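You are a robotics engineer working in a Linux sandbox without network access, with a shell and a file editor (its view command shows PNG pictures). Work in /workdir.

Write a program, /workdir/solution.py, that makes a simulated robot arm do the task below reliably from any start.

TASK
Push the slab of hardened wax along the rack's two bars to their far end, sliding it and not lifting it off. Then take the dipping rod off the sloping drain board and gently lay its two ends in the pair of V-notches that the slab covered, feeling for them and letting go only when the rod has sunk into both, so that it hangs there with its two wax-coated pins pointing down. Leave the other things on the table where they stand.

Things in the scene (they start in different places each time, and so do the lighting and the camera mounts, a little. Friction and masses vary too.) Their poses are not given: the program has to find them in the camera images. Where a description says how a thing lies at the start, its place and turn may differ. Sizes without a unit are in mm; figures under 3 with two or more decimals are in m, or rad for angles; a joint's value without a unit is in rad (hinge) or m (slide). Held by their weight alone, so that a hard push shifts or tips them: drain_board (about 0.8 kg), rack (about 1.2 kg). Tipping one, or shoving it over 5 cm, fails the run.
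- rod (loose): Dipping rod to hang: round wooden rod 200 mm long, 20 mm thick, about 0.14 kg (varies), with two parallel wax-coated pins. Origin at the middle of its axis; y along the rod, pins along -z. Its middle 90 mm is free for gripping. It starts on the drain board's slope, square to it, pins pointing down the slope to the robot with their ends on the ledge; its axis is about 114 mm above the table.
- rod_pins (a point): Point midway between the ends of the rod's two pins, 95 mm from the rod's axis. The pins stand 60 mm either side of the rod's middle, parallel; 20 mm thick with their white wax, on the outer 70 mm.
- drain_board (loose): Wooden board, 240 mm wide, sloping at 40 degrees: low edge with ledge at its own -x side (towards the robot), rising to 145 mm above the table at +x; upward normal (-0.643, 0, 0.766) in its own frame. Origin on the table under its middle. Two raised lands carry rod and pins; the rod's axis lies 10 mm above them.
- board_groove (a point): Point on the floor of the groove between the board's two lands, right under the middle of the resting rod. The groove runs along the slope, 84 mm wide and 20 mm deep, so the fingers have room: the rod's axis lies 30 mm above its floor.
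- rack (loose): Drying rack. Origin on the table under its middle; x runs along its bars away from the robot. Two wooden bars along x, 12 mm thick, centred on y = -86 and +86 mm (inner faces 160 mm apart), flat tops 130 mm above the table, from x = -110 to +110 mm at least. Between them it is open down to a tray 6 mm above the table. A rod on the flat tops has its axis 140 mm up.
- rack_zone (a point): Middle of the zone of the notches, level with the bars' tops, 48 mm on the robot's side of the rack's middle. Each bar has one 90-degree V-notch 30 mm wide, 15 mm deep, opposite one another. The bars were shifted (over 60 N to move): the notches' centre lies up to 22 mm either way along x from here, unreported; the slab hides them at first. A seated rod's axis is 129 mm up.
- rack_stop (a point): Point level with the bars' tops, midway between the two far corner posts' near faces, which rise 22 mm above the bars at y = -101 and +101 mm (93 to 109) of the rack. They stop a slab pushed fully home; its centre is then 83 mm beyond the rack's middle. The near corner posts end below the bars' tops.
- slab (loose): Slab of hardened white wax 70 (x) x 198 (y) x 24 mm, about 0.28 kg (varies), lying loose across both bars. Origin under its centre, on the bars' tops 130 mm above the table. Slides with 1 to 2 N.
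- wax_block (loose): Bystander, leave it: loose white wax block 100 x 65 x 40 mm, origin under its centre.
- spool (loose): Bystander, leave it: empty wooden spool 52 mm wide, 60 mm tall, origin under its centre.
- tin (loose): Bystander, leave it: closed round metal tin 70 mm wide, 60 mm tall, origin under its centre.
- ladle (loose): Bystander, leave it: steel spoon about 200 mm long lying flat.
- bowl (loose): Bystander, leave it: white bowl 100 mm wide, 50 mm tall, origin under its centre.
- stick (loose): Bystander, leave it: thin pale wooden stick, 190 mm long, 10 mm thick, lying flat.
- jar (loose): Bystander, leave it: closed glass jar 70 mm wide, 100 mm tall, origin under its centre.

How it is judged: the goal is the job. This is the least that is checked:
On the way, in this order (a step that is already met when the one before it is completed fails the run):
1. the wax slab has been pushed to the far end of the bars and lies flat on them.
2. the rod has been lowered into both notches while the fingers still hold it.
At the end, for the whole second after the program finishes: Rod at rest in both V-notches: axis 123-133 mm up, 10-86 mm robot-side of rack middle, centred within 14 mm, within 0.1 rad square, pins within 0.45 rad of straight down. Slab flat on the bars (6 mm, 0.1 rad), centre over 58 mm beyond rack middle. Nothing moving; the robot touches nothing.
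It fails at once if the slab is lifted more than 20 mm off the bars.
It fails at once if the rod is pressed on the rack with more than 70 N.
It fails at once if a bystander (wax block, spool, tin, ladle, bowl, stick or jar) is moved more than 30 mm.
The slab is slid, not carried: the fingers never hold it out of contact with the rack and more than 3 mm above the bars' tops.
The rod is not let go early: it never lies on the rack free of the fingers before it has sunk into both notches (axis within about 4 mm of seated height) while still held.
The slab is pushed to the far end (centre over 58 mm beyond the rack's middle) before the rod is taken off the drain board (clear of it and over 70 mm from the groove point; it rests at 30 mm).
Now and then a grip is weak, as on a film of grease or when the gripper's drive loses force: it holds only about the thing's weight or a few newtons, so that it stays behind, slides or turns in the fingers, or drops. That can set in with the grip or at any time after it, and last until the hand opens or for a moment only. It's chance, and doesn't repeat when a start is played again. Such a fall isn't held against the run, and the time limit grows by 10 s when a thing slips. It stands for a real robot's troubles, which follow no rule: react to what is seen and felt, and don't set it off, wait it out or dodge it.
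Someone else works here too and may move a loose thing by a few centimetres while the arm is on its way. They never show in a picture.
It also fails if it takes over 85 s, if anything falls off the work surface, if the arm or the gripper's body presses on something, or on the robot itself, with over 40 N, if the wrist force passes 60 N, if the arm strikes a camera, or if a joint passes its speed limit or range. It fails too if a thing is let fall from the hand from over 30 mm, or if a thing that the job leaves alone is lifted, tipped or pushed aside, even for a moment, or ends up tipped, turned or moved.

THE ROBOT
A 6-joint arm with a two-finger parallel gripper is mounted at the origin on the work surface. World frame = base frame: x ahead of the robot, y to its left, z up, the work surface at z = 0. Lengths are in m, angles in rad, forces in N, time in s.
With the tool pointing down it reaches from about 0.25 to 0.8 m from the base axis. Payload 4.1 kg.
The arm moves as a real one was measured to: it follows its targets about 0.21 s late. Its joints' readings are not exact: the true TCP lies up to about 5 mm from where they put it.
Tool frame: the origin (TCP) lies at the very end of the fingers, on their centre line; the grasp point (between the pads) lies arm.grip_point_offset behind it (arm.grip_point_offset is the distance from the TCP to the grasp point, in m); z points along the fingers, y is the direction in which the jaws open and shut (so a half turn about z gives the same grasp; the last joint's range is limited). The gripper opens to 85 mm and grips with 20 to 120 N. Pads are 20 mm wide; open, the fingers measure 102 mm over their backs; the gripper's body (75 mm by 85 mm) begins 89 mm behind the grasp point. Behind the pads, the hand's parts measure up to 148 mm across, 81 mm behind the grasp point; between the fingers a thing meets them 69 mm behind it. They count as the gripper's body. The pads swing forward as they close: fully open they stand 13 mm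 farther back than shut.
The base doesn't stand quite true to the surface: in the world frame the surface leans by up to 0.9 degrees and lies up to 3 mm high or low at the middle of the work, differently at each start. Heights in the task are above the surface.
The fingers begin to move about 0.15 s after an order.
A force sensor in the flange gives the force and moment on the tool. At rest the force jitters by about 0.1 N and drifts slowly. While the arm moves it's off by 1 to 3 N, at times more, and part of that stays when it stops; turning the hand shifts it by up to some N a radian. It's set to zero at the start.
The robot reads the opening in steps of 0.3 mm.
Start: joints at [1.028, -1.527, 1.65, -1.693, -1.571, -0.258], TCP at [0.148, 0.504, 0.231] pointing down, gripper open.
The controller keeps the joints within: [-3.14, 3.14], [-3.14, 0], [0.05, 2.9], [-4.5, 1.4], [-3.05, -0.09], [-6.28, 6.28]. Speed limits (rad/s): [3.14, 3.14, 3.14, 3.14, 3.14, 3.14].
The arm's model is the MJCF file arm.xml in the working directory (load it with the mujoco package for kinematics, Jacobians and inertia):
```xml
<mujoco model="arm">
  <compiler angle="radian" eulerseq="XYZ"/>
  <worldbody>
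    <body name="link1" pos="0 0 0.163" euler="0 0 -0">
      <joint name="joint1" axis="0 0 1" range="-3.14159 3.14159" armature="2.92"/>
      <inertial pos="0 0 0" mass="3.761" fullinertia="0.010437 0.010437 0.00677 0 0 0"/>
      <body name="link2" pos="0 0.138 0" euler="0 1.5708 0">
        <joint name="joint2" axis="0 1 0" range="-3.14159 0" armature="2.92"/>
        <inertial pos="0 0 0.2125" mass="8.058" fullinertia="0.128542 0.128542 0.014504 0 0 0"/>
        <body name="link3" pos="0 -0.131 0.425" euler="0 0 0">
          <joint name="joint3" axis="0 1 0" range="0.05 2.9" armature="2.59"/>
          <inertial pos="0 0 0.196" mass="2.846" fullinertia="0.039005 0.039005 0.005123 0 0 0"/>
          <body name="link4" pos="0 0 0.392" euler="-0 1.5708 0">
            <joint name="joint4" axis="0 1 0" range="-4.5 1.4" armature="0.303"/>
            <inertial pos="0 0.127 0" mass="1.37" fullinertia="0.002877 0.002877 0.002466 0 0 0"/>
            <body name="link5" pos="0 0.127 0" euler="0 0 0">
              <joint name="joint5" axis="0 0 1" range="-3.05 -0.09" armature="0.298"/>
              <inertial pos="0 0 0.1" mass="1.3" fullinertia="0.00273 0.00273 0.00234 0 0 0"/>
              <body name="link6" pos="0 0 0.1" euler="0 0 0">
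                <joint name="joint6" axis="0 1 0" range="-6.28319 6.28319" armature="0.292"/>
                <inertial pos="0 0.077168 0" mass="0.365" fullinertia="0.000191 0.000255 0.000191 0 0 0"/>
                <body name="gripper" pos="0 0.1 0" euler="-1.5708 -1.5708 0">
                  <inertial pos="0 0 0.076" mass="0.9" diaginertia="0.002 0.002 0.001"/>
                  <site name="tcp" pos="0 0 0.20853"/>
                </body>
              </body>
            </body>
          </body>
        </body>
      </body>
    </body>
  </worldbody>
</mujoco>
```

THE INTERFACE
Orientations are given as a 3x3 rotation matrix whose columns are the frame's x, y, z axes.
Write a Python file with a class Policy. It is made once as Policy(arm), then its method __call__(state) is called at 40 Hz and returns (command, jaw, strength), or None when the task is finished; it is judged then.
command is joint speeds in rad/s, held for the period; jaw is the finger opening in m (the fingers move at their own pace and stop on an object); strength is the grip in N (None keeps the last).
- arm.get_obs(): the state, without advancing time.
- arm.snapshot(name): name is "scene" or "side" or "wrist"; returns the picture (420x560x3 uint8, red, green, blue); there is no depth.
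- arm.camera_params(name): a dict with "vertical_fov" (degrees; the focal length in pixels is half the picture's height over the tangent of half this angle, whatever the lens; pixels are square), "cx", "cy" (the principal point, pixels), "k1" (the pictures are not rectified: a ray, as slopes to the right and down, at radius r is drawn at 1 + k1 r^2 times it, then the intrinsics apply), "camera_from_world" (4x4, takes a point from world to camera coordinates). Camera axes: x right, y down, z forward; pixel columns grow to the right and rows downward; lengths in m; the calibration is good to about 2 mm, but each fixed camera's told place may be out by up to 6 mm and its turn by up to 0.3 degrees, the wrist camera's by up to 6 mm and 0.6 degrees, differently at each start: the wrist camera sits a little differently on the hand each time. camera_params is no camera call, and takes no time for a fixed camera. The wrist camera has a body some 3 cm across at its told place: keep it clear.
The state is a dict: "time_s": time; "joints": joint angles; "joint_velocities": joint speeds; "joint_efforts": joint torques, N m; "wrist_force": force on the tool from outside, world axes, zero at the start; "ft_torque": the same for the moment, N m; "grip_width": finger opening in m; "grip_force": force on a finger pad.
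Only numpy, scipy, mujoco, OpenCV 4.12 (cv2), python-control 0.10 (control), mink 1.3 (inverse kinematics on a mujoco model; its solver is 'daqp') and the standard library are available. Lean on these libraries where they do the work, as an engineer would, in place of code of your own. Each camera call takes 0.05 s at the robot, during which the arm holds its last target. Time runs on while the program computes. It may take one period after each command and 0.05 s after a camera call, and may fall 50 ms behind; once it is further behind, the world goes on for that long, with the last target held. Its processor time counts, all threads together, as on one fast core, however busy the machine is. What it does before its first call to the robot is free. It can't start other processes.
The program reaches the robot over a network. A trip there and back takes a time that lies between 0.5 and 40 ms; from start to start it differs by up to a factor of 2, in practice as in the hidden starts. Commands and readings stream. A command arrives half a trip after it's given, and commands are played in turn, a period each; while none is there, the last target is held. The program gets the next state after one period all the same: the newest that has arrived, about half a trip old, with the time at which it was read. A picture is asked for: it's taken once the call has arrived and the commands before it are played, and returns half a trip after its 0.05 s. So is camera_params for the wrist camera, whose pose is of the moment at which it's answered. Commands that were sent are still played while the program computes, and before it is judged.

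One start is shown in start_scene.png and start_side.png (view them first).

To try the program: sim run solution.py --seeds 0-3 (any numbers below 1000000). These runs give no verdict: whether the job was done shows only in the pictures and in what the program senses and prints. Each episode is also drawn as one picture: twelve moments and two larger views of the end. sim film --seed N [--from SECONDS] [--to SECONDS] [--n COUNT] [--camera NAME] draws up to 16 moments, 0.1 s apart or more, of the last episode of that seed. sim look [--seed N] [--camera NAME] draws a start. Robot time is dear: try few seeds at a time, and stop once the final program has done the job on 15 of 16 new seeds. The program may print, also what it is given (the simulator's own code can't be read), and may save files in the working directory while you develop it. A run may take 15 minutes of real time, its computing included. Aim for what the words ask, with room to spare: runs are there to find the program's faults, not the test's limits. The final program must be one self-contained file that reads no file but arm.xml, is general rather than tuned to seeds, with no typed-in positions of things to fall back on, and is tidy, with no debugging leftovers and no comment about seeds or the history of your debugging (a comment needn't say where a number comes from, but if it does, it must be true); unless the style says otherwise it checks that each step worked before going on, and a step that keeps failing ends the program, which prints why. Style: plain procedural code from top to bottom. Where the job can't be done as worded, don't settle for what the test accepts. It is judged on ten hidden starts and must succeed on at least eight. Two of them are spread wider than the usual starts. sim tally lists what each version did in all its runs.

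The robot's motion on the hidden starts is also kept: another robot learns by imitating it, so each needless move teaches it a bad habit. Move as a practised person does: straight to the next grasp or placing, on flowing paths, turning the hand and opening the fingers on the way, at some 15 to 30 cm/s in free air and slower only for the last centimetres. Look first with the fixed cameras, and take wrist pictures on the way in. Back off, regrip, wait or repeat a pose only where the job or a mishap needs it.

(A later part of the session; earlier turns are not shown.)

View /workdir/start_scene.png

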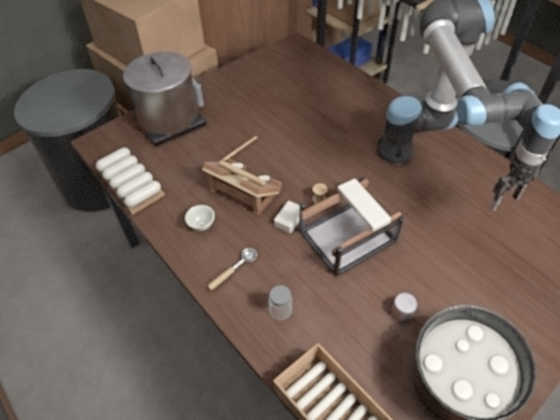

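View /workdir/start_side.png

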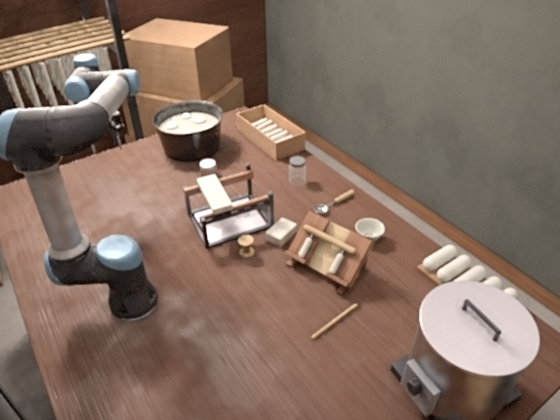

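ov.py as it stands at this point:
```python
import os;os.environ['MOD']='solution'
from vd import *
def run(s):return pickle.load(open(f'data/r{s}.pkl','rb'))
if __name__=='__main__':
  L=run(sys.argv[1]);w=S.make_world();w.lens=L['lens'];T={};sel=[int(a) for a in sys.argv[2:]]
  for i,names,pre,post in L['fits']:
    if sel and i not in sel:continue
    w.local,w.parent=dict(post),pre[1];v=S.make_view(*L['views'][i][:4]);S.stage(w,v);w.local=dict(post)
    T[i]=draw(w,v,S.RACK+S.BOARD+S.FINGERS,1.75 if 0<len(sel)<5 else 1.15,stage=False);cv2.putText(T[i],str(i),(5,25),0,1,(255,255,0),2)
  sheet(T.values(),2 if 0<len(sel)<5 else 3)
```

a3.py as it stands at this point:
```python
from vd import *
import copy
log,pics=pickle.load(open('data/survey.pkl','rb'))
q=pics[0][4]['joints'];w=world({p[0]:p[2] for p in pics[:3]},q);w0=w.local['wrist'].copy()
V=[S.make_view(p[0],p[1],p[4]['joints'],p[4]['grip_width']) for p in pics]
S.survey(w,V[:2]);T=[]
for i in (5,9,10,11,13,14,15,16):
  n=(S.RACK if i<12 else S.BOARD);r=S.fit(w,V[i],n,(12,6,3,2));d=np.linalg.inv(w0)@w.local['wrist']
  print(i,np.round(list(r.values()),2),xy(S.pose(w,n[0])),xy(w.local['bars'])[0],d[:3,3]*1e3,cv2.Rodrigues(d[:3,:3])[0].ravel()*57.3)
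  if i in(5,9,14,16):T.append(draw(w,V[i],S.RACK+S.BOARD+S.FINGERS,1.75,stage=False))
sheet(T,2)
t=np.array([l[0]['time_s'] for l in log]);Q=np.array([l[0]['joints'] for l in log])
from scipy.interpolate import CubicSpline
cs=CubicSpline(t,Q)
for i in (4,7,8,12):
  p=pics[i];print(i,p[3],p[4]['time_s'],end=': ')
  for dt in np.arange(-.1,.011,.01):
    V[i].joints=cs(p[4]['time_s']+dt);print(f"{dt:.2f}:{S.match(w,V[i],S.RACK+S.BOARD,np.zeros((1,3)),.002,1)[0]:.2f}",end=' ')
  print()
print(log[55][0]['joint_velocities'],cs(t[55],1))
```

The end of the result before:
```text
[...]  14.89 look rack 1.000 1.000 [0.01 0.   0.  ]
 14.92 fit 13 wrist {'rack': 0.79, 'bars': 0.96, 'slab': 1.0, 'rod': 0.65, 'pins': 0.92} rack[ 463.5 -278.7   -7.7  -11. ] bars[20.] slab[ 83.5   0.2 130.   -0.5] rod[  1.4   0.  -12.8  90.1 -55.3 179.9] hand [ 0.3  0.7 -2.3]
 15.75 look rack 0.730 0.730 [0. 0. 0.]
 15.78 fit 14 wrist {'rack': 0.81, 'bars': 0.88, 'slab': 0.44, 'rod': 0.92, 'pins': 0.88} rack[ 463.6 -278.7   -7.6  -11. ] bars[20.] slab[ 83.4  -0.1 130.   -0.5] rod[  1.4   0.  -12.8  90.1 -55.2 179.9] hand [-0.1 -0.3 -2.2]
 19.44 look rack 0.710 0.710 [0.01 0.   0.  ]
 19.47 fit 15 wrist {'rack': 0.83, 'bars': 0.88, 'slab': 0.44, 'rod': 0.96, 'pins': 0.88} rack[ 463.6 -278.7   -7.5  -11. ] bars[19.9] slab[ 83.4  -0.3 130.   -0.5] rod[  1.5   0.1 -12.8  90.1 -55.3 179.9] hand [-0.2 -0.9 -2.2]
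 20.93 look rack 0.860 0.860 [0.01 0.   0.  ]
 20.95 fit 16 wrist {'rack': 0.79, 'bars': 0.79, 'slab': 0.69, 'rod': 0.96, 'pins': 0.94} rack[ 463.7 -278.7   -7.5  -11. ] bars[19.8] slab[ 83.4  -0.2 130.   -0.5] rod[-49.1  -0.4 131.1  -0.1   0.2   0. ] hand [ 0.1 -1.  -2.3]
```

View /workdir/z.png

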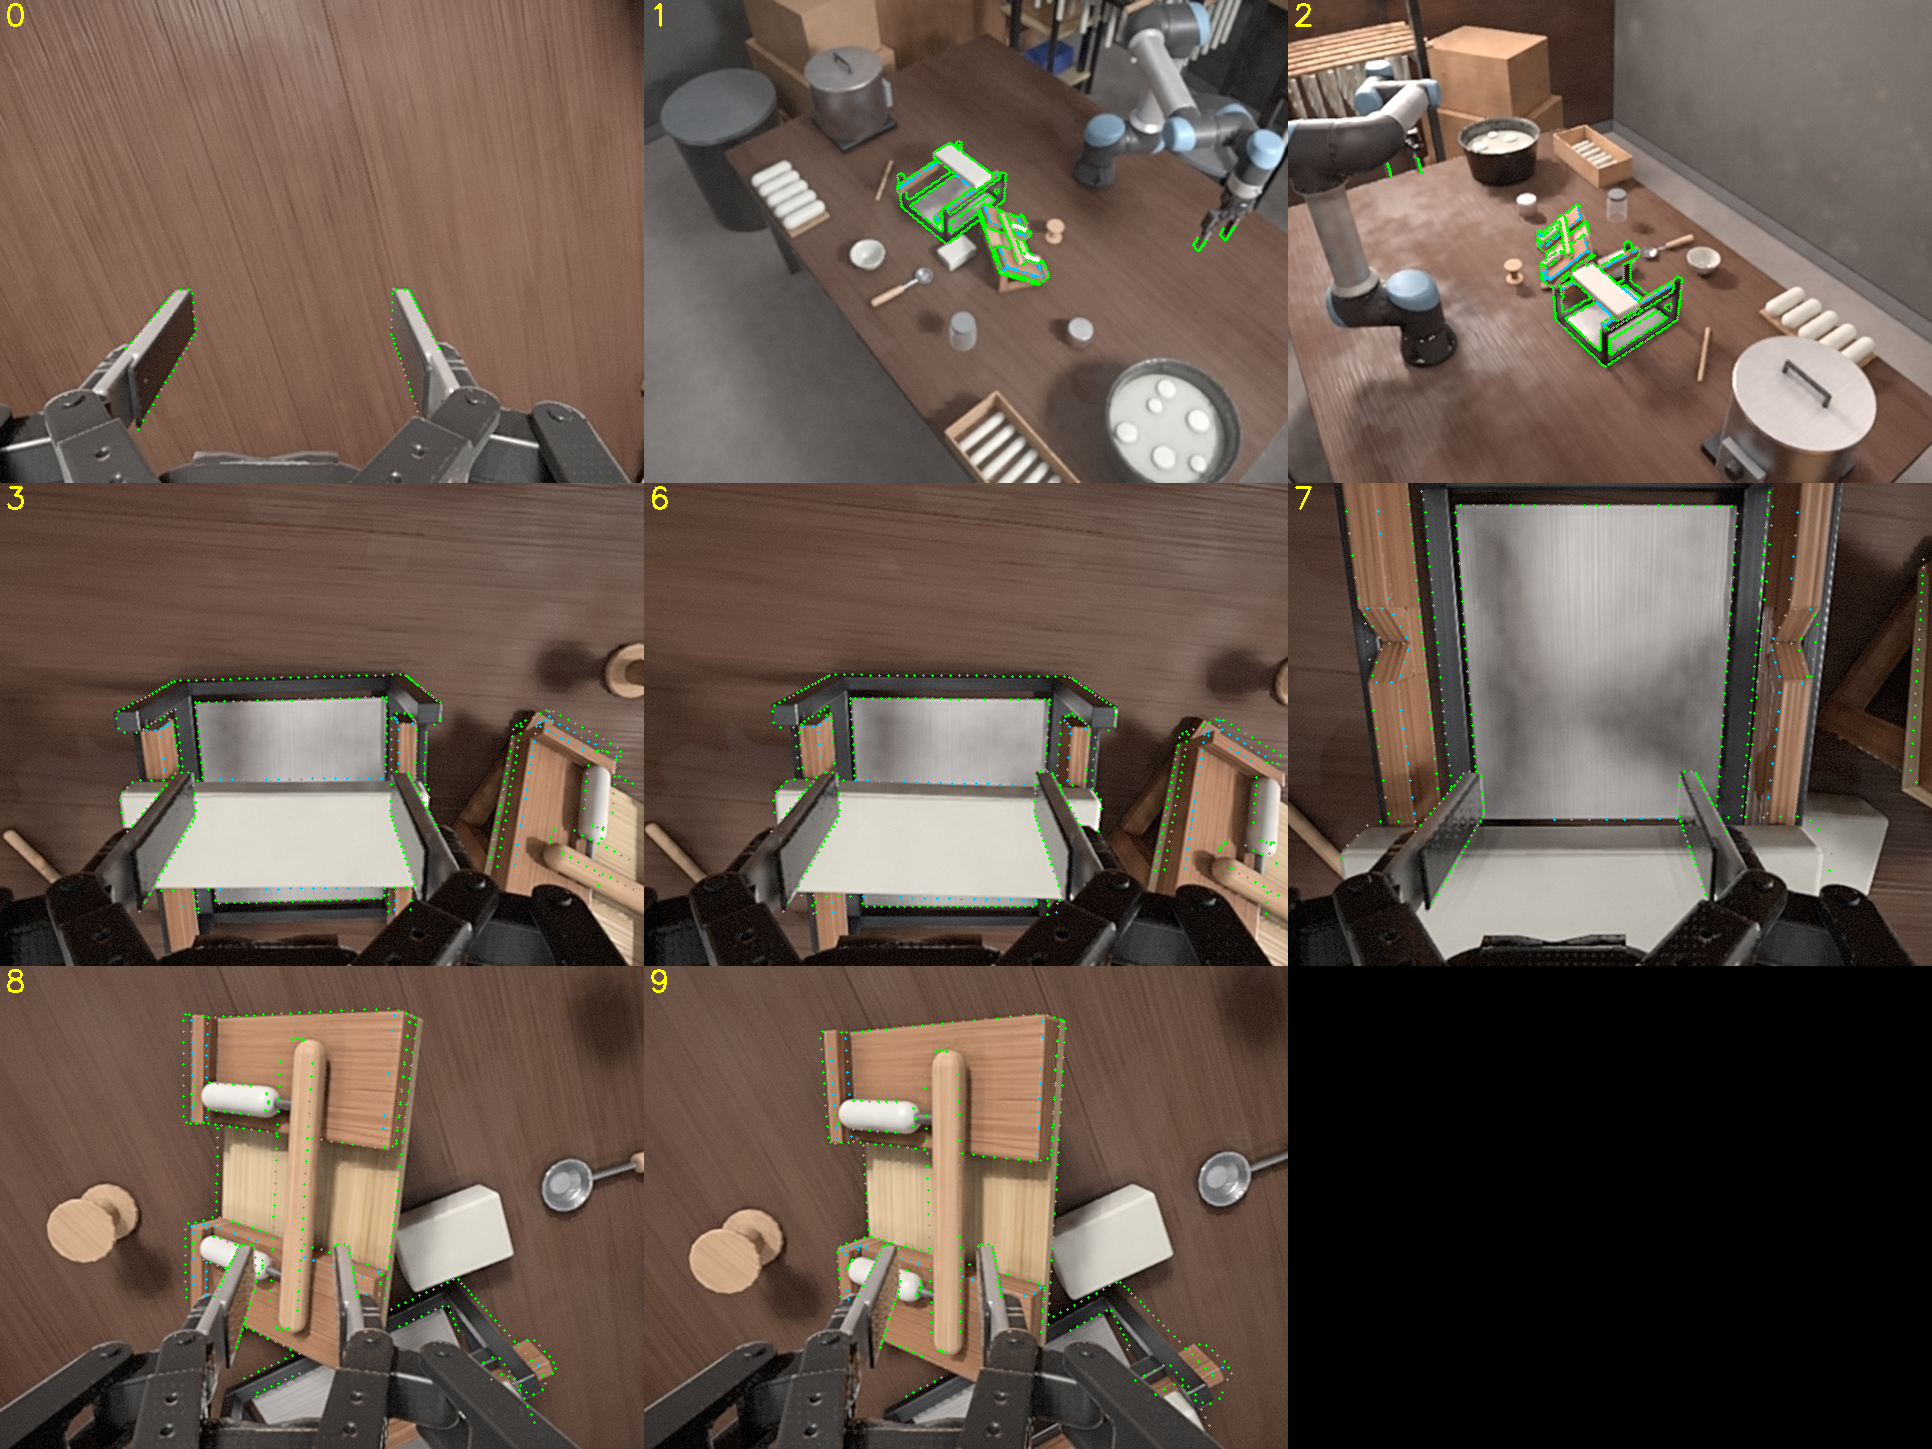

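```bash
cd /workdir; grep  ' \[.*\] \[.*\] \[' data/r[12].txt -h | cut -c1-130
cat > a5.py <<'E'
from ov import *
import inspect,re
from scipy.spatial import cKDTree
src='''
def things(d):
    parts=[]
    def box(body, material, x, y, z, T=np.eye(4)):
        low, high = np.sort([x, y, z]).T / 1000
        parts.append(SimpleNamespace(body=body, material=material, round=False,T=T @ frame((low + high) / 2), size=(high - low) / 2))
    def capsule(body,material, centre, R, length,rad):
        parts.append(SimpleNamespace(body=body, material=material, round=True,T=frame(centre, R), size=np.array([rad/1e3, length / 2 - rad/1e3, 0])))
    slope = frame((0, 0, ROD_ON_BOARD), rot("y", -SLOPE))
    box("slab", "wax", (-d.sx, d.sx), (-d.sy, d.sy), (0, d.sz))
    box("rack", "tray", (-d.tx, d.tx), (-d.ty, d.ty), (1, d.tz))
    box("rack", "steel", (-120, 120), (-93, 93), (0, 1))
    box("board", "groove", (-d.g0, d.g1), (-120, 120), (-d.gz, -30), slope)
    capsule("rod","rod", (0, 0, 0), rot("x", np.pi / 2), d.rl/1e3,d.rr)
    for s, finger in ((-1, "left"), (1, "right")):
        rail, bar, land = (93 * s, 109 * s), (80 * s, 92 * s), (42 * s, 120 * s)
        box("rack", "steel", (118, d.px), rail, (0, 152))
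        box("rack", "steel", (-d.n1, -d.n0), rail, (0, d.nz))
        box("rack", "steel", (-118, 118), (93*s,d.ry*s), (0, d.rz))
        box("rack", "steel", (120 * s, d.ex * s), (-93, 93), (0, d.ez))
        box("rack", "steel", (-118, 118), (93 * s, d.uy * s), (d.u0, d.u1))
        box("bars", "wood", (-d.b0, -63), bar, (d.bz, 130))
        box("bars", "wood", (-33, d.b1), bar, (d.bz, 130))
        box("bars", "wood", (-63, -33), bar, (d.bz, 115))
        for flank in (-1, 1):
            box("bars", "wood", (0, 21.2 * flank), bar, (-15, 0),frame((NOTCH_X, 0, 0.115), rot("y", -flank * np.pi / 4)))
        box("board", "wood", (-d.l0, d.l1), land, (-30, -10), slope)
        box("board", "wood", (-d.l0, -d.le), land, (-10, d.lz), slope)
        capsule("pins","wax", (0, 0.06 * s, -(d.p0+d.p1)/2e3), np.eye(3), (d.p1-d.p0)/1e3,d.pr)
        box(finger, "pad", (-d.fx, d.fx), (d.f0*s, d.f1 * s), (-64, 0))
    return parts+[p for p in describe_things() if p.material=='robot']
'''
exec(src,S.__dict__)
d=dict(sx=34.5,sy=98.5,sz=23.5,tx=111,ty=91,tz=6,g0=105,g1=59,gz=40.3,rl=200.3,rr=10,px=132,n0=118,n1=132,nz=127,ry=109,rz=10,ex=132,ez=10,uy=105,u0=84,u1=104.5,b0=135,b1=135,bz=102.3,l0=105,l1=58,le=95,lz=4,p0=25,p1=95,pr=10,fx=10,f0=0,f1=6.5)
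K=list(d);d0=np.array(list(d.values()),float)
log,pics=pickle.load(open('data/survey.pkl','rb'))
def mk():
    w=S.make_world();return w
def edges(parts):return {n:np.vstack([S.edge_samples(p) for p in parts if p.body==n and p.material!='robot']) for n in S.RACK+S.BOARD+S.FINGERS}
# each view: own free object pose; shape shared
items=[]
q=pics[0][4]['joints'];w=world({p[0]:p[2] for p in pics[:3]},q)
V=[S.make_view(p[0],p[1],p[4]['joints'],p[4]['grip_width']) for p in pics];S.calibrate_wrist(w,V[2]);S.survey(w,V[:2])
for i in (5,9,10,11,13,14,15,16):
  n=(S.RACK if i<12 else S.BOARD);S.search(w,[V[i]],n,S.grid(S.span(.012,.001),S.span(.012,.001)),margin=.002,stride=1);items.append((V[i],n,dict(w.local),dict(w.parent)))
for s in (0,1,2):
  L=run(s)
  for i,n,pre,post in L['fits']:
    if n==['slab']:continue
    if n[0]=='rack':n=S.RACK
    v=S.make_view(*L['views'][i][:4]);w.local,w.parent=dict(post),pre[1]
    if n[0]=='board':w.local['rod']=S.frame((0,post['rod'][1,3],.114),S.rot('y',np.pi/2-S.SLOPE));S.search(w,[v],n,S.grid(S.span(.012,.001),S.span(.012,.001)),margin=.002,stride=1)
    items.append((v,n,dict(w.local),pre[1]))
for s in range(3,16):
    D=load(s);w2=world({n:D[n][1] for n in('wrist',)},q);v=S.make_view('wrist',D['wrist'][0],q,.0852);S.calibrate_wrist(w2,v);items.append((v,S.FINGERS,dict(w2.local),w2.parent))
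cov0=mk().cov
for it in range(6):
  w.parts=S.things(NS(**d));w.edges=E0=edges(w.parts);dE={}
  for k in K:
    for h in(.01,-.01):
      E1=edges(S.things(NS(**{**d,k:d[k]+h})))
      if all(len(E1[n])==len(E0[n]) for n in E0):dE[k]={n:(E1[n]-E0[n])/h for n in E0};break
  H=np.eye(len(K))/25;g=(d0-np.array([d[k] for k in K]))/25;sh=[]
  for j,(v,n,loc,par) in enumerate(items):
    w.local,w.parent,w.cov=dict(loc),par,cov0.copy();sh.append(np.mean(list(S.fit(w,v,n,(5,3,2)).values())));loc.update(w.local)
    e=S.visible_edges(w,v,n);reach=(7 if it<3 else 4) if v.camera=='wrist' else 3;off,cl=S.find_edges(w,v,e,reach);J=S.edge_jacobian(w,v,n,e);A=np.zeros((len(J),len(K)))
    for i,b in enumerate(n):
      o=e.owner==i;T=S.pose(w,b);idx=cKDTree(E0[b][:,:3]).query(S.apply(np.linalg.inv(T),e.point[o]))[1]
      for c,k in enumerate(K):A[o,c]=(((dE[k][b][idx,:3]@T[:3,:3].T)*e.across[o]).sum(1)+dE[k][b][idx,12])/e.pixel_size[o,0]
    W=cl/(1+(off/(reach/2))**2);C=np.linalg.solve(np.eye(len(cov0))+cov0@(J.T*W)@J,cov0);B=(A.T*W)@J
    H+=(A.T*W)@A-B@C@B.T;g+=A.T@(W*off)-B@C@(J.T@(W*off))
  x=np.linalg.solve(H,g)
  for k,a in zip(K,x):d[k]+=a
  print(round(np.mean(sh),3))
print(' '.join(f'{k}={d[k]:.1f}±{s:.1f}' for k,s in zip(K,np.diag(np.linalg.inv(H))**.5)))
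E
python a5.py
```

```text
 13.02 [-0.05 -0.08 11.59] [ 0.03 -0.09 11.31] [ 0.09 -0.31 -0.03] [ 0.   -0.01  0.  ] 0.016
 13.07 [-0.05 -0.08 11.54] [ 0.04 -0.08 10.91] [ 0.13 -0.24  0.13] [-0.01 -0.02 -0.01] 0.016
 13.12 [-0.04 -0.08 11.42] [ 0.04 -0.08 10.51] [ 0.18 -0.08  0.1 ] [-0.01 -0.01 -0.  ] 0.016
 13.17 [-0.04 -0.08 11.23] [ 0.05 -0.08 10.11] [-0.07  0.06  0.25] [-0.01 -0.01 -0.  ] 0.016
 13.22 [-0.04 -0.08 10.96] [ 0.05 -0.08  9.71] [ 0.24 -0.41  0.37] [-0.   -0.01 -0.  ] 0.016
 13.27 [-0.03 -0.08 10.65] [ 0.06 -0.08  9.31] [0.22 0.18 0.01] [ 0.   -0.02 -0.  ] 0.016
 13.32 [-0.03 -0.08 10.3 ] [ 0.06 -0.08  8.91] [0.14 0.12 0.17] [-0.01 -0.01  0.  ] 0.016
 13.37 [-0.02 -0.07  9.94] [ 0.07 -0.08  8.51] [ 0.37 -0.05  0.31] [-0.   -0.01 -0.  ] 0.016
 13.42 [-0.02 -0.08  9.56] [ 0.07 -0.08  8.11] [ 0.08 -0.23  0.1 ] [-0.   -0.01 -0.  ] 0.016
 13.47 [-0.02 -0.07  9.17] [ 0.08 -0.08  7.71] [ 0.27 -0.18  0.35] [ 0.01 -0.02 -0.01] 0.016
 13.52 [-0.01 -0.08  8.78] [ 0.08 -0.08  7.31] [0.15 0.17 0.31] [-0.01 -0.01  0.  ] 0.016
 13.57 [-0.01 -0.07  8.38] [ 0.09 -0.08  6.91] [ 0.26 -0.17  0.21] [ 0.   -0.01 -0.01] 0.016
 13.62 [-0.   -0.07  7.98] [ 0.09 -0.08  6.51] [ 0.09 -0.19 -0.15] [-0.   -0.01 -0.  ] 0.016
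 13.67 [ 0.   -0.07  7.58] [ 0.1  -0.08  6.11] [ 0.48 -0.07  0.08] [-0.   -0.01 -0.  ] 0.016
 13.72 [ 0.01 -0.07  7.18] [ 0.1  -0.08  5.71] [-0.18 -0.21 -0.22] [-0.01 -0.01 -0.  ] 0.016
 13.77 [ 0.01 -0.08  6.78] [ 0.11 -0.08  5.31] [ 0.37  0.04 -0.24] [-0. -0.  0.] 0.016
 13.82 [ 0.02 -0.07  6.38] [ 0.11 -0.08  4.91] [ 0.44 -0.1  -0.39] [-0.   -0.01 -0.01] 0.016
 13.87 [ 0.02 -0.07  5.98] [ 0.12 -0.08  4.51] [ 0.42  0.22 -0.32] [-0.   -0.01  0.  ] 0.016
 13.92 [ 0.03 -0.07  5.59] [ 0.12 -0.08  4.11] [ 0.01  0.16 -0.19] [-0.01  0.   -0.  ] 0.016
 13.97 [ 0.03 -0.07  5.19] [ 0.13 -0.07  3.71] [-0.13  0.03 -0.39] [-0.   -0.01 -0.  ] 0.016
 14.02 [ 0.04 -0.07  4.79] [ 0.13 -0.07  3.31] [ 0.19 -0.15 -0.4 ] [ 0.   -0.01 -0.  ] 0.016
 14.07 [ 0.04 -0.07  4.4 ] [ 0.14 -0.07  2.91] [-0.01 -0.2   0.1 ] [-0.01 -0.01 -0.  ] 0.016
 14.12 [ 0.05 -0.07  4.  ] [ 0.14 -0.07  2.51] [ 0.21 -0.15 -0.17] [-0. -0. -0.] 0.016
 14.17 [ 0.05 -0.07  3.6 ] [ 0.15 -0.07  2.11] [ 0.3  -0.11  0.27] [ 0.01 -0.01 -0.  ] 0.016
 14.22 [ 0.06 -0.07  3.19] [ 0.15 -0.07  1.71] [ 0.3  -0.12 -0.22] [ 0.   -0.01 -0.01] 0.016
 14.27 [ 0.06 -0.07  2.8 ] [ 0.16 -0.07  1.31] [ 0.18 -0.14 -0.01] [ 0.01 -0.01  0.  ] 0.016
 14.32 [ 0.07 -0.07  2.4 ] [ 0.16 -0.07  0.91] [-0.16 -0.16 -0.12] [-0.   -0.01  0.  ] 0.016
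 14.37 [ 0.07 -0.07  2.  ] [ 0.17 -0.07  0.51] [-0.15 -0.11 -0.11] [-0.   -0.01 -0.01] 0.016
 14.42 [ 0.08 -0.06  1.6 ] [ 0.17 -0.07  0.11] [-0.24 -0.16 -0.37] [-0.01 -0.   -0.  ] 0.016
 14.47 [ 0.08 -0.06  1.21] [ 0.18 -0.07 -0.29] [-0.2   0.14 -0.33] [-0.01 -0.    0.  ] 0.016
 14.52 [ 0.09 -0.06  0.81] [ 0.18 -0.07 -0.69] [-0.2   0.02 -0.18] [-0.01 -0.01 -0.  ] 0.016
 14.57 [ 0.1  -0.07  0.42] [ 0.19 -0.07 -1.09] [-0.39 -0.11  0.  ] [-0.04 -0.04 -0.02] 0.016
 14.62 [ 0.14 -0.07  0.13] [ 0.19 -0.07 -1.49] [0.44 0.19 1.64] [-0.13 -0.52  0.01] 0.016
 14.67 [ 0.22 -0.08 -0.04] [ 0.2  -0.07 -1.89] [-4.32  0.59  6.28] [-0.33 -0.76 -0.15] 0.016
 14.74 [ 0.32 -0.09 -0.21] [ 0.2  -0.07 -1.89] [-6.28  0.4  10.83] [-0.59 -1.5  -0.26] 0.016
 14.82 [ 0.44 -0.1  -0.31] [ 0.2  -0.07 -1.89] [-6.92  0.27 13.25] [-0.78 -2.05 -0.31] 0.016
 14.89 [ 0.52 -0.11 -0.37] [ 0.2  -0.07 -1.89] [-7.18  0.5  14.6 ] [-0.87 -2.34 -0.34] 0.016
 14.97 [ 0.56 -0.11 -0.4 ] [ 0.2  -0.07 -1.89] [-7.55  0.5  15.49] [-0.92 -2.48 -0.35] 0.016
 15.04 [ 0.58 -0.12 -0.42] [ 0.2  -0.07 -1.89] [-7.49  0.43 15.93] [-0.95 -2.55 -0.36] 0.016
 15.12 [ 0.59 -0.11 -0.42] [ 0.2  -0.07 -1.89] [-7.91  0.48 16.05] [-0.96 -2.58 -0.36] 0.016
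 15.19 [ 0.6  -0.12 -0.42] [ 0.5  -0.07 -1.89] [-7.81  0.29 16.08] [-0.98 -2.59 -0.37] 0.016
 15.27 [ 0.67 -0.15 -0.42] [ 0.8  -0.07 -1.89] [-7.96  0.29 16.25] [-1.02 -2.6  -0.42] 0.016
 15.34 [ 0.82 -0.16 -0.43] [ 1.1  -0.07 -1.89] [-7.61 -0.06 15.86] [-1.04 -2.6  -0.46] 0.016
 15.42 [ 1.04 -0.14 -0.44] [ 1.4  -0.07 -1.89] [-7.55 -0.04 16.1 ] [-1.02 -2.59 -0.43] 0.016
 15.49 [ 1.29 -0.14 -0.44] [ 1.4  -0.07 -1.89] [-7.58 -0.14 16.01] [-1.03 -2.59 -0.44] 0.016
 15.57 [ 1.51 -0.15 -0.44] [ 1.4  -0.07 -1.89] [-7.68 -0.12 15.79] [-1.04 -2.58 -0.44] 0.016
 15.64 [ 1.64 -0.15 -0.44] [ 1.4  -0.07 -1.89] [-7.84 -0.18 15.87] [-1.04 -2.6  -0.44] 0.016
 15.72 [ 1.71 -0.16 -0.44] [ 1.1  -0.07 -1.89] [-7.55 -0.17 15.82] [-1.05 -2.6  -0.46] 0.016
 15.79 [ 1.7  -0.17 -0.43] [ 0.8  -0.07 -1.89] [-6.15 -0.59 15.42] [-1.07 -2.73 -0.46] 0.016
 15.87 [ 1.62 -0.12 -0.42] [ 0.5  -0.07 -1.89] [-1.82 -0.76 13.61] [-0.96 -3.07 -0.19] 0.016
 15.94 [ 1.53 -0.12 -0.4 ] [ 0.2  -0.07 -1.89] [ 4.48 -0.98 11.39] [-0.89 -3.54  0.11] 0.016
 16.02 [ 1.37 -0.12 -0.41] [-0.1  -0.07 -1.89] [ 6.24 -0.78 10.74] [-0.83 -3.67  0.26] 0.016
 16.09 [ 1.12 -0.1  -0.4 ] [-0.4  -0.07 -1.89] [ 6.   -0.76 10.61] [-0.77 -3.69  0.3 ] 0.016
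 16.17 [ 0.83 -0.08 -0.41] [-0.7  -0.07 -1.89] [ 6.28 -0.4  10.87] [-0.76 -3.68  0.33] 0.016
 16.24 [ 0.54 -0.08 -0.4 ] [-1.   -0.07 -1.89] [ 6.06 -0.3  10.99] [-0.75 -3.69  0.35] 0.016
 16.32 [ 0.24 -0.08 -0.41] [-1.   -0.07 -1.89] [ 6.3  -0.06 10.89] [-0.74 -3.69  0.36] 0.016
 16.39 [ 0.01 -0.07 -0.41] [-1.   -0.07 -1.89] [ 6.16 -0.3  10.74] [-0.74 -3.69  0.35] 0.016
 16.47 [-0.13 -0.07 -0.4 ] [-1.   -0.07 -1.89] [ 6.33 -0.35 10.83] [-0.74 -3.69  0.35] 0.016
 16.54 [-0.21 -0.07 -0.4 ] [-0.7  -0.07 -1.89] [ 6.1  -0.43 10.96] [-0.74 -3.69  0.35] 0.016
 16.62 [-0.2  -0.08 -0.41] [-0.4  -0.07 -1.89] [ 4.84 -0.05 11.49] [-0.76 -3.57  0.28] 0.016
 16.69 [-0.12 -0.12 -0.42] [-0.1  -0.07 -1.89] [ 0.36 -0.3  13.27] [-0.87 -3.23  0.04] 0.016
 16.77 [-0.03 -0.1  -0.44] [ 0.2  -0.07 -1.89] [-6.43  0.31 15.54] [-0.89 -2.7  -0.22] 0.016
 16.84 [ 0.12 -0.11 -0.45] [ 0.2  -0.07 -1.89] [-7.74  0.22 15.88] [-0.94 -2.58 -0.34] 0.016
 16.92 [ 0.32 -0.12 -0.45] [ 0.2  -0.07 -1.89] [-7.64  0.07 16.04] [-0.98 -2.58 -0.38] 0.016
 16.99 [ 0.45 -0.12 -0.44] [ 0.2  -0.07 -1.89] [-7.8  -0.01 15.89] [-0.99 -2.58 -0.38] 0.016
 15.82 [-0.61 -0.27 10.94] [-0.56 -0.28 10.56] [0.01 0.03 0.02] [ 0.   -0.01 -0.  ] 0.016
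 15.88 [-0.6  -0.27 10.87] [-0.56 -0.29 10.16] [-0.35 -0.06 -0.04] [ 0.01 -0.02 -0.  ] 0.016
 15.93 [-0.6  -0.28 10.75] [-0.56 -0.29  9.76] [-0.01 -0.13  0.21] [ 0.   -0.02  0.  ] 0.016
 15.97 [-0.6  -0.28 10.55] [-0.56 -0.3   9.36] [-0.05 -0.05 -0.05] [-0.   -0.02  0.01] 0.016
 16.02 [-0.6  -0.27 10.29] [-0.56 -0.3   8.96] [-0.1  -0.21  0.25] [-0.   -0.02  0.  ] 0.016
 16.07 [-0.6  -0.28  9.97] [-0.56 -0.3   8.56] [-0.17  0.05  0.19] [-0.   -0.01  0.  ] 0.016
 16.12 [-0.61 -0.28  9.62] [-0.56 -0.31  8.16] [-0.04 -0.01 -0.04] [ 0.  0. -0.] 0.016
 16.18 [-0.61 -0.28  9.26] [-0.56 -0.31  7.76] [-0.1  -0.05  0.05] [ 0.   -0.   -0.01] 0.016
 16.23 [-0.61 -0.29  8.89] [-0.56 -0.32  7.36] [ 0.04 -0.28  0.24] [ 0.   -0.01  0.  ] 0.016
 16.27 [-0.61 -0.3   8.5 ] [-0.56 -0.32  6.96] [ 0.17 -0.52 -0.07] [ 0.01 -0.01  0.  ] 0.016
 16.32 [-0.61 -0.3   8.11] [-0.57 -0.33  6.56] [ 0.41 -0.01  0.02] [ 0.    0.01 -0.  ] 0.016
 16.38 [-0.61 -0.3   7.71] [-0.57 -0.33  6.16] [ 0.37 -0.24 -0.45] [ 0.   -0.01 -0.  ] 0.016
 16.43 [-0.61 -0.31  7.32] [-0.57 -0.34  5.76] [ 0.4   0.03 -0.12] [-0.   -0.   -0.01] 0.016
 16.48 [-0.61 -0.32  6.92] [-0.57 -0.34  5.36] [ 0.45 -0.14 -0.37] [-0.    0.01  0.  ] 0.016
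 16.52 [-0.62 -0.32  6.52] [-0.57 -0.34  4.96] [ 0.36 -0.27 -0.18] [0.   0.01 0.  ] 0.016
 16.57 [-0.62 -0.32  6.12] [-0.57 -0.35  4.56] [ 0.28 -0.12  0.  ] [ 0.01 -0.   -0.  ] 0.016
 16.62 [-0.62 -0.33  5.72] [-0.57 -0.35  4.16] [-0.09  0.11 -0.25] [ 0.   -0.01  0.  ] 0.016
 16.68 [-0.62 -0.33  5.32] [-0.57 -0.36  3.76] [-0.07 -0.25 -0.14] [ 0.01 -0.01 -0.  ] 0.016
 16.73 [-0.62 -0.34  4.92] [-0.57 -0.36  3.36] [ 0.02 -0.38 -0.3 ] [-0.    0.01 -0.01] 0.016
 16.77 [-0.62 -0.34  4.52] [-0.57 -0.37  2.96] [ 0.   -0.34 -0.35] [0.01 0.   0.  ] 0.016
 16.82 [-0.62 -0.34  4.12] [-0.58 -0.37  2.56] [-0.24 -0.39 -0.16] [ 0.01 -0.    0.  ] 0.016
 16.88 [-0.62 -0.34  3.72] [-0.58 -0.37  2.16] [-0.06 -0.48 -0.03] [0.01 0.   0.  ] 0.016
 16.93 [-0.62 -0.35  3.33] [-0.58 -0.38  1.76] [-0.33 -0.39  0.19] [ 0.03 -0.04  0.01] 0.016
 16.98 [-0.62 -0.35  2.94] [-0.58 -0.38  1.36] [-0.12 -0.42  0.32] [ 0.06 -0.07  0.03] 0.016
 17.02 [-0.56 -0.37  2.7 ] [-0.58 -0.39  0.96] [-3.4   0.35  5.  ] [ 0.19 -0.72  0.17] 0.016
 17.12 [-0.48 -0.48  2.19] [-0.58 -0.39  0.76] [-3.69 -0.12  5.84] [ 0.11 -0.96  0.05] 0.016
 17.20 [-0.39 -0.5   1.94] [-0.58 -0.39  0.76] [-4.51  0.24  9.81] [ 0.22 -1.7   0.1 ] 0.016
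 17.27 [-0.3  -0.52  1.87] [-0.58 -0.39  0.76] [-4.9   0.46 11.56] [ 0.28 -2.07  0.15] 0.016
 17.35 [-0.26 -0.53  1.83] [-0.58 -0.39  0.76] [-4.92  0.8  12.54] [ 0.3  -2.27  0.17] 0.016
 17.43 [-0.24 -0.54  1.81] [-0.58 -0.39  0.76] [-5.28  0.53 12.79] [ 0.31 -2.36  0.17] 0.016
 17.50 [-0.22 -0.54  1.81] [-0.58 -0.39  0.76] [-4.96  0.67 13.01] [ 0.32 -2.4   0.18] 0.016
 17.57 [-0.21 -0.55  1.81] [-0.28 -0.39  0.76] [-5.15  0.73 13.12] [ 0.31 -2.42  0.19] 0.016
 17.65 [-0.15 -0.55  1.81] [ 0.02 -0.39  0.76] [-5.01  0.46 13.24] [ 0.31 -2.42  0.17] 0.016
 17.73 [ 0.   -0.57  1.8 ] [ 0.32 -0.39  0.76] [-5.38  0.32 13.15] [ 0.26 -2.4   0.13] 0.016
 17.80 [ 0.21 -0.6   1.78] [ 0.62 -0.39  0.76] [-5.19 -0.11 13.01] [ 0.19 -2.36  0.05] 0.016
 17.88 [ 0.46 -0.61  1.78] [ 0.62 -0.39  0.76] [-5.22 -0.07 12.89] [ 0.17 -2.35  0.03] 0.016
 17.95 [ 0.68 -0.62  1.78] [ 0.62 -0.39  0.76] [-5.39 -0.23 12.89] [ 0.17 -2.36  0.02] 0.016
 18.02 [ 0.81 -0.63  1.79] [ 0.62 -0.39  0.76] [-5.23 -0.11 13.01] [ 0.16 -2.36  0.03] 0.016
 18.10 [ 0.89 -0.61  1.8 ] [ 0.32 -0.39  0.76] [-5.29  0.2  13.13] [ 0.2  -2.4   0.06] 0.016
 18.18 [ 0.86 -0.65  1.8 ] [ 0.02 -0.39  0.76] [-3.13 -0.57 12.47] [ 0.11 -2.56 -0.06] 0.016
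 18.25 [ 0.76 -0.65  1.81] [-0.28 -0.39  0.76] [ 3.1  -1.68 10.1 ] [-0.09 -2.98 -0.43] 0.016
 18.32 [ 0.59 -0.59  1.8 ] [-0.58 -0.39  0.76] [ 4.37 -1.34  9.49] [-0.03 -3.04 -0.37] 0.016
 18.40 [ 0.35 -0.55  1.79] [-0.88 -0.39  0.76] [ 4.52 -0.93  9.29] [ 0.02 -3.07 -0.27] 0.016
 18.48 [ 0.08 -0.51  1.79] [-1.18 -0.39  0.76] [ 4.38 -0.55  9.16] [ 0.06 -3.09 -0.19] 0.016
 18.55 [-0.19 -0.48  1.8 ] [-1.48 -0.39  0.76] [ 4.34 -0.26  9.07] [ 0.1  -3.09 -0.14] 0.016
 18.62 [-0.48 -0.46  1.8 ] [-1.78 -0.39  0.76] [ 4.76 -0.43  9.34] [ 0.12 -3.1  -0.11] 0.016
 18.70 [-0.77 -0.45  1.8 ] [-1.78 -0.39  0.76] [ 4.66 -0.5   9.46] [ 0.12 -3.09 -0.08] 0.016
 18.77 [-1.01 -0.44  1.8 ] [-1.78 -0.39  0.76] [4.55 0.05 9.26] [ 0.13 -3.1  -0.05] 0.016
 18.85 [-1.15 -0.44  1.8 ] [-1.78 -0.39  0.76] [ 4.77 -0.14  9.29] [ 0.12 -3.1  -0.05] 0.016
 18.93 [-1.22 -0.45  1.82] [-1.48 -0.39  0.76] [ 4.68 -0.2   9.3 ] [ 0.11 -3.14 -0.06] 0.016
 19.00 [-1.19 -0.41  1.82] [-1.18 -0.39  0.76] [ 2.73  0.27 10.13] [ 0.2  -3.02  0.05] 0.016
 19.07 [-1.1 -0.4  1.8] [-0.88 -0.39  0.76] [-4.01  1.8  12.81] [ 0.47 -2.53  0.43] 0.016
 19.15 [-0.94 -0.46  1.77] [-0.58 -0.39  0.76] [-5.02  1.41 13.19] [ 0.38 -2.41  0.34] 0.016
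 19.23 [-0.71 -0.51  1.77] [-0.58 -0.39  0.76] [-5.08  1.12 13.09] [ 0.31 -2.36  0.25] 0.016
 19.30 [-0.5  -0.54  1.77] [-0.58 -0.39  0.76] [-4.94  0.9  13.02] [ 0.27 -2.35  0.2 ] 0.016
 19.38 [-0.37 -0.56  1.78] [-0.58 -0.39  0.76] [-5.01  0.84 12.83] [ 0.25 -2.36  0.18] 0.016
0.769
0.789
0.794
0.793
0.8
0.799
sx=33.9±0.1 sy=98.5±0.1 sz=22.7±0.2 tx=110.4±0.1 ty=90.3±0.1 tz=5.7±0.3 g0=104.6±0.4 g1=57.6±0.4 gz=38.1±0.5 rl=200.1±0.3 rr=10.2±0.0 px=129.8±0.2 n0=119.4±0.3 n1=129.8±0.2 nz=128.1±0.4 ry=109.8±0.2 rz=10.7±0.4 ex=132.5±0.2 ez=8.8±0.4 uy=102.5±0.1 u0=102.6±0.6 u1=116.8±0.3 b0=138.4±0.7 b1=130.5±1.1 bz=100.1±0.2 l0=104.9±0.4 l1=56.5±0.3 le=92.1±0.4 lz=3.6±0.2 p0=25.1±0.2 p1=94.9±0.3 pr=10.2±0.1 fx=10.6±0.1 f0=1.5±0.2 f1=6.7±0.3
```

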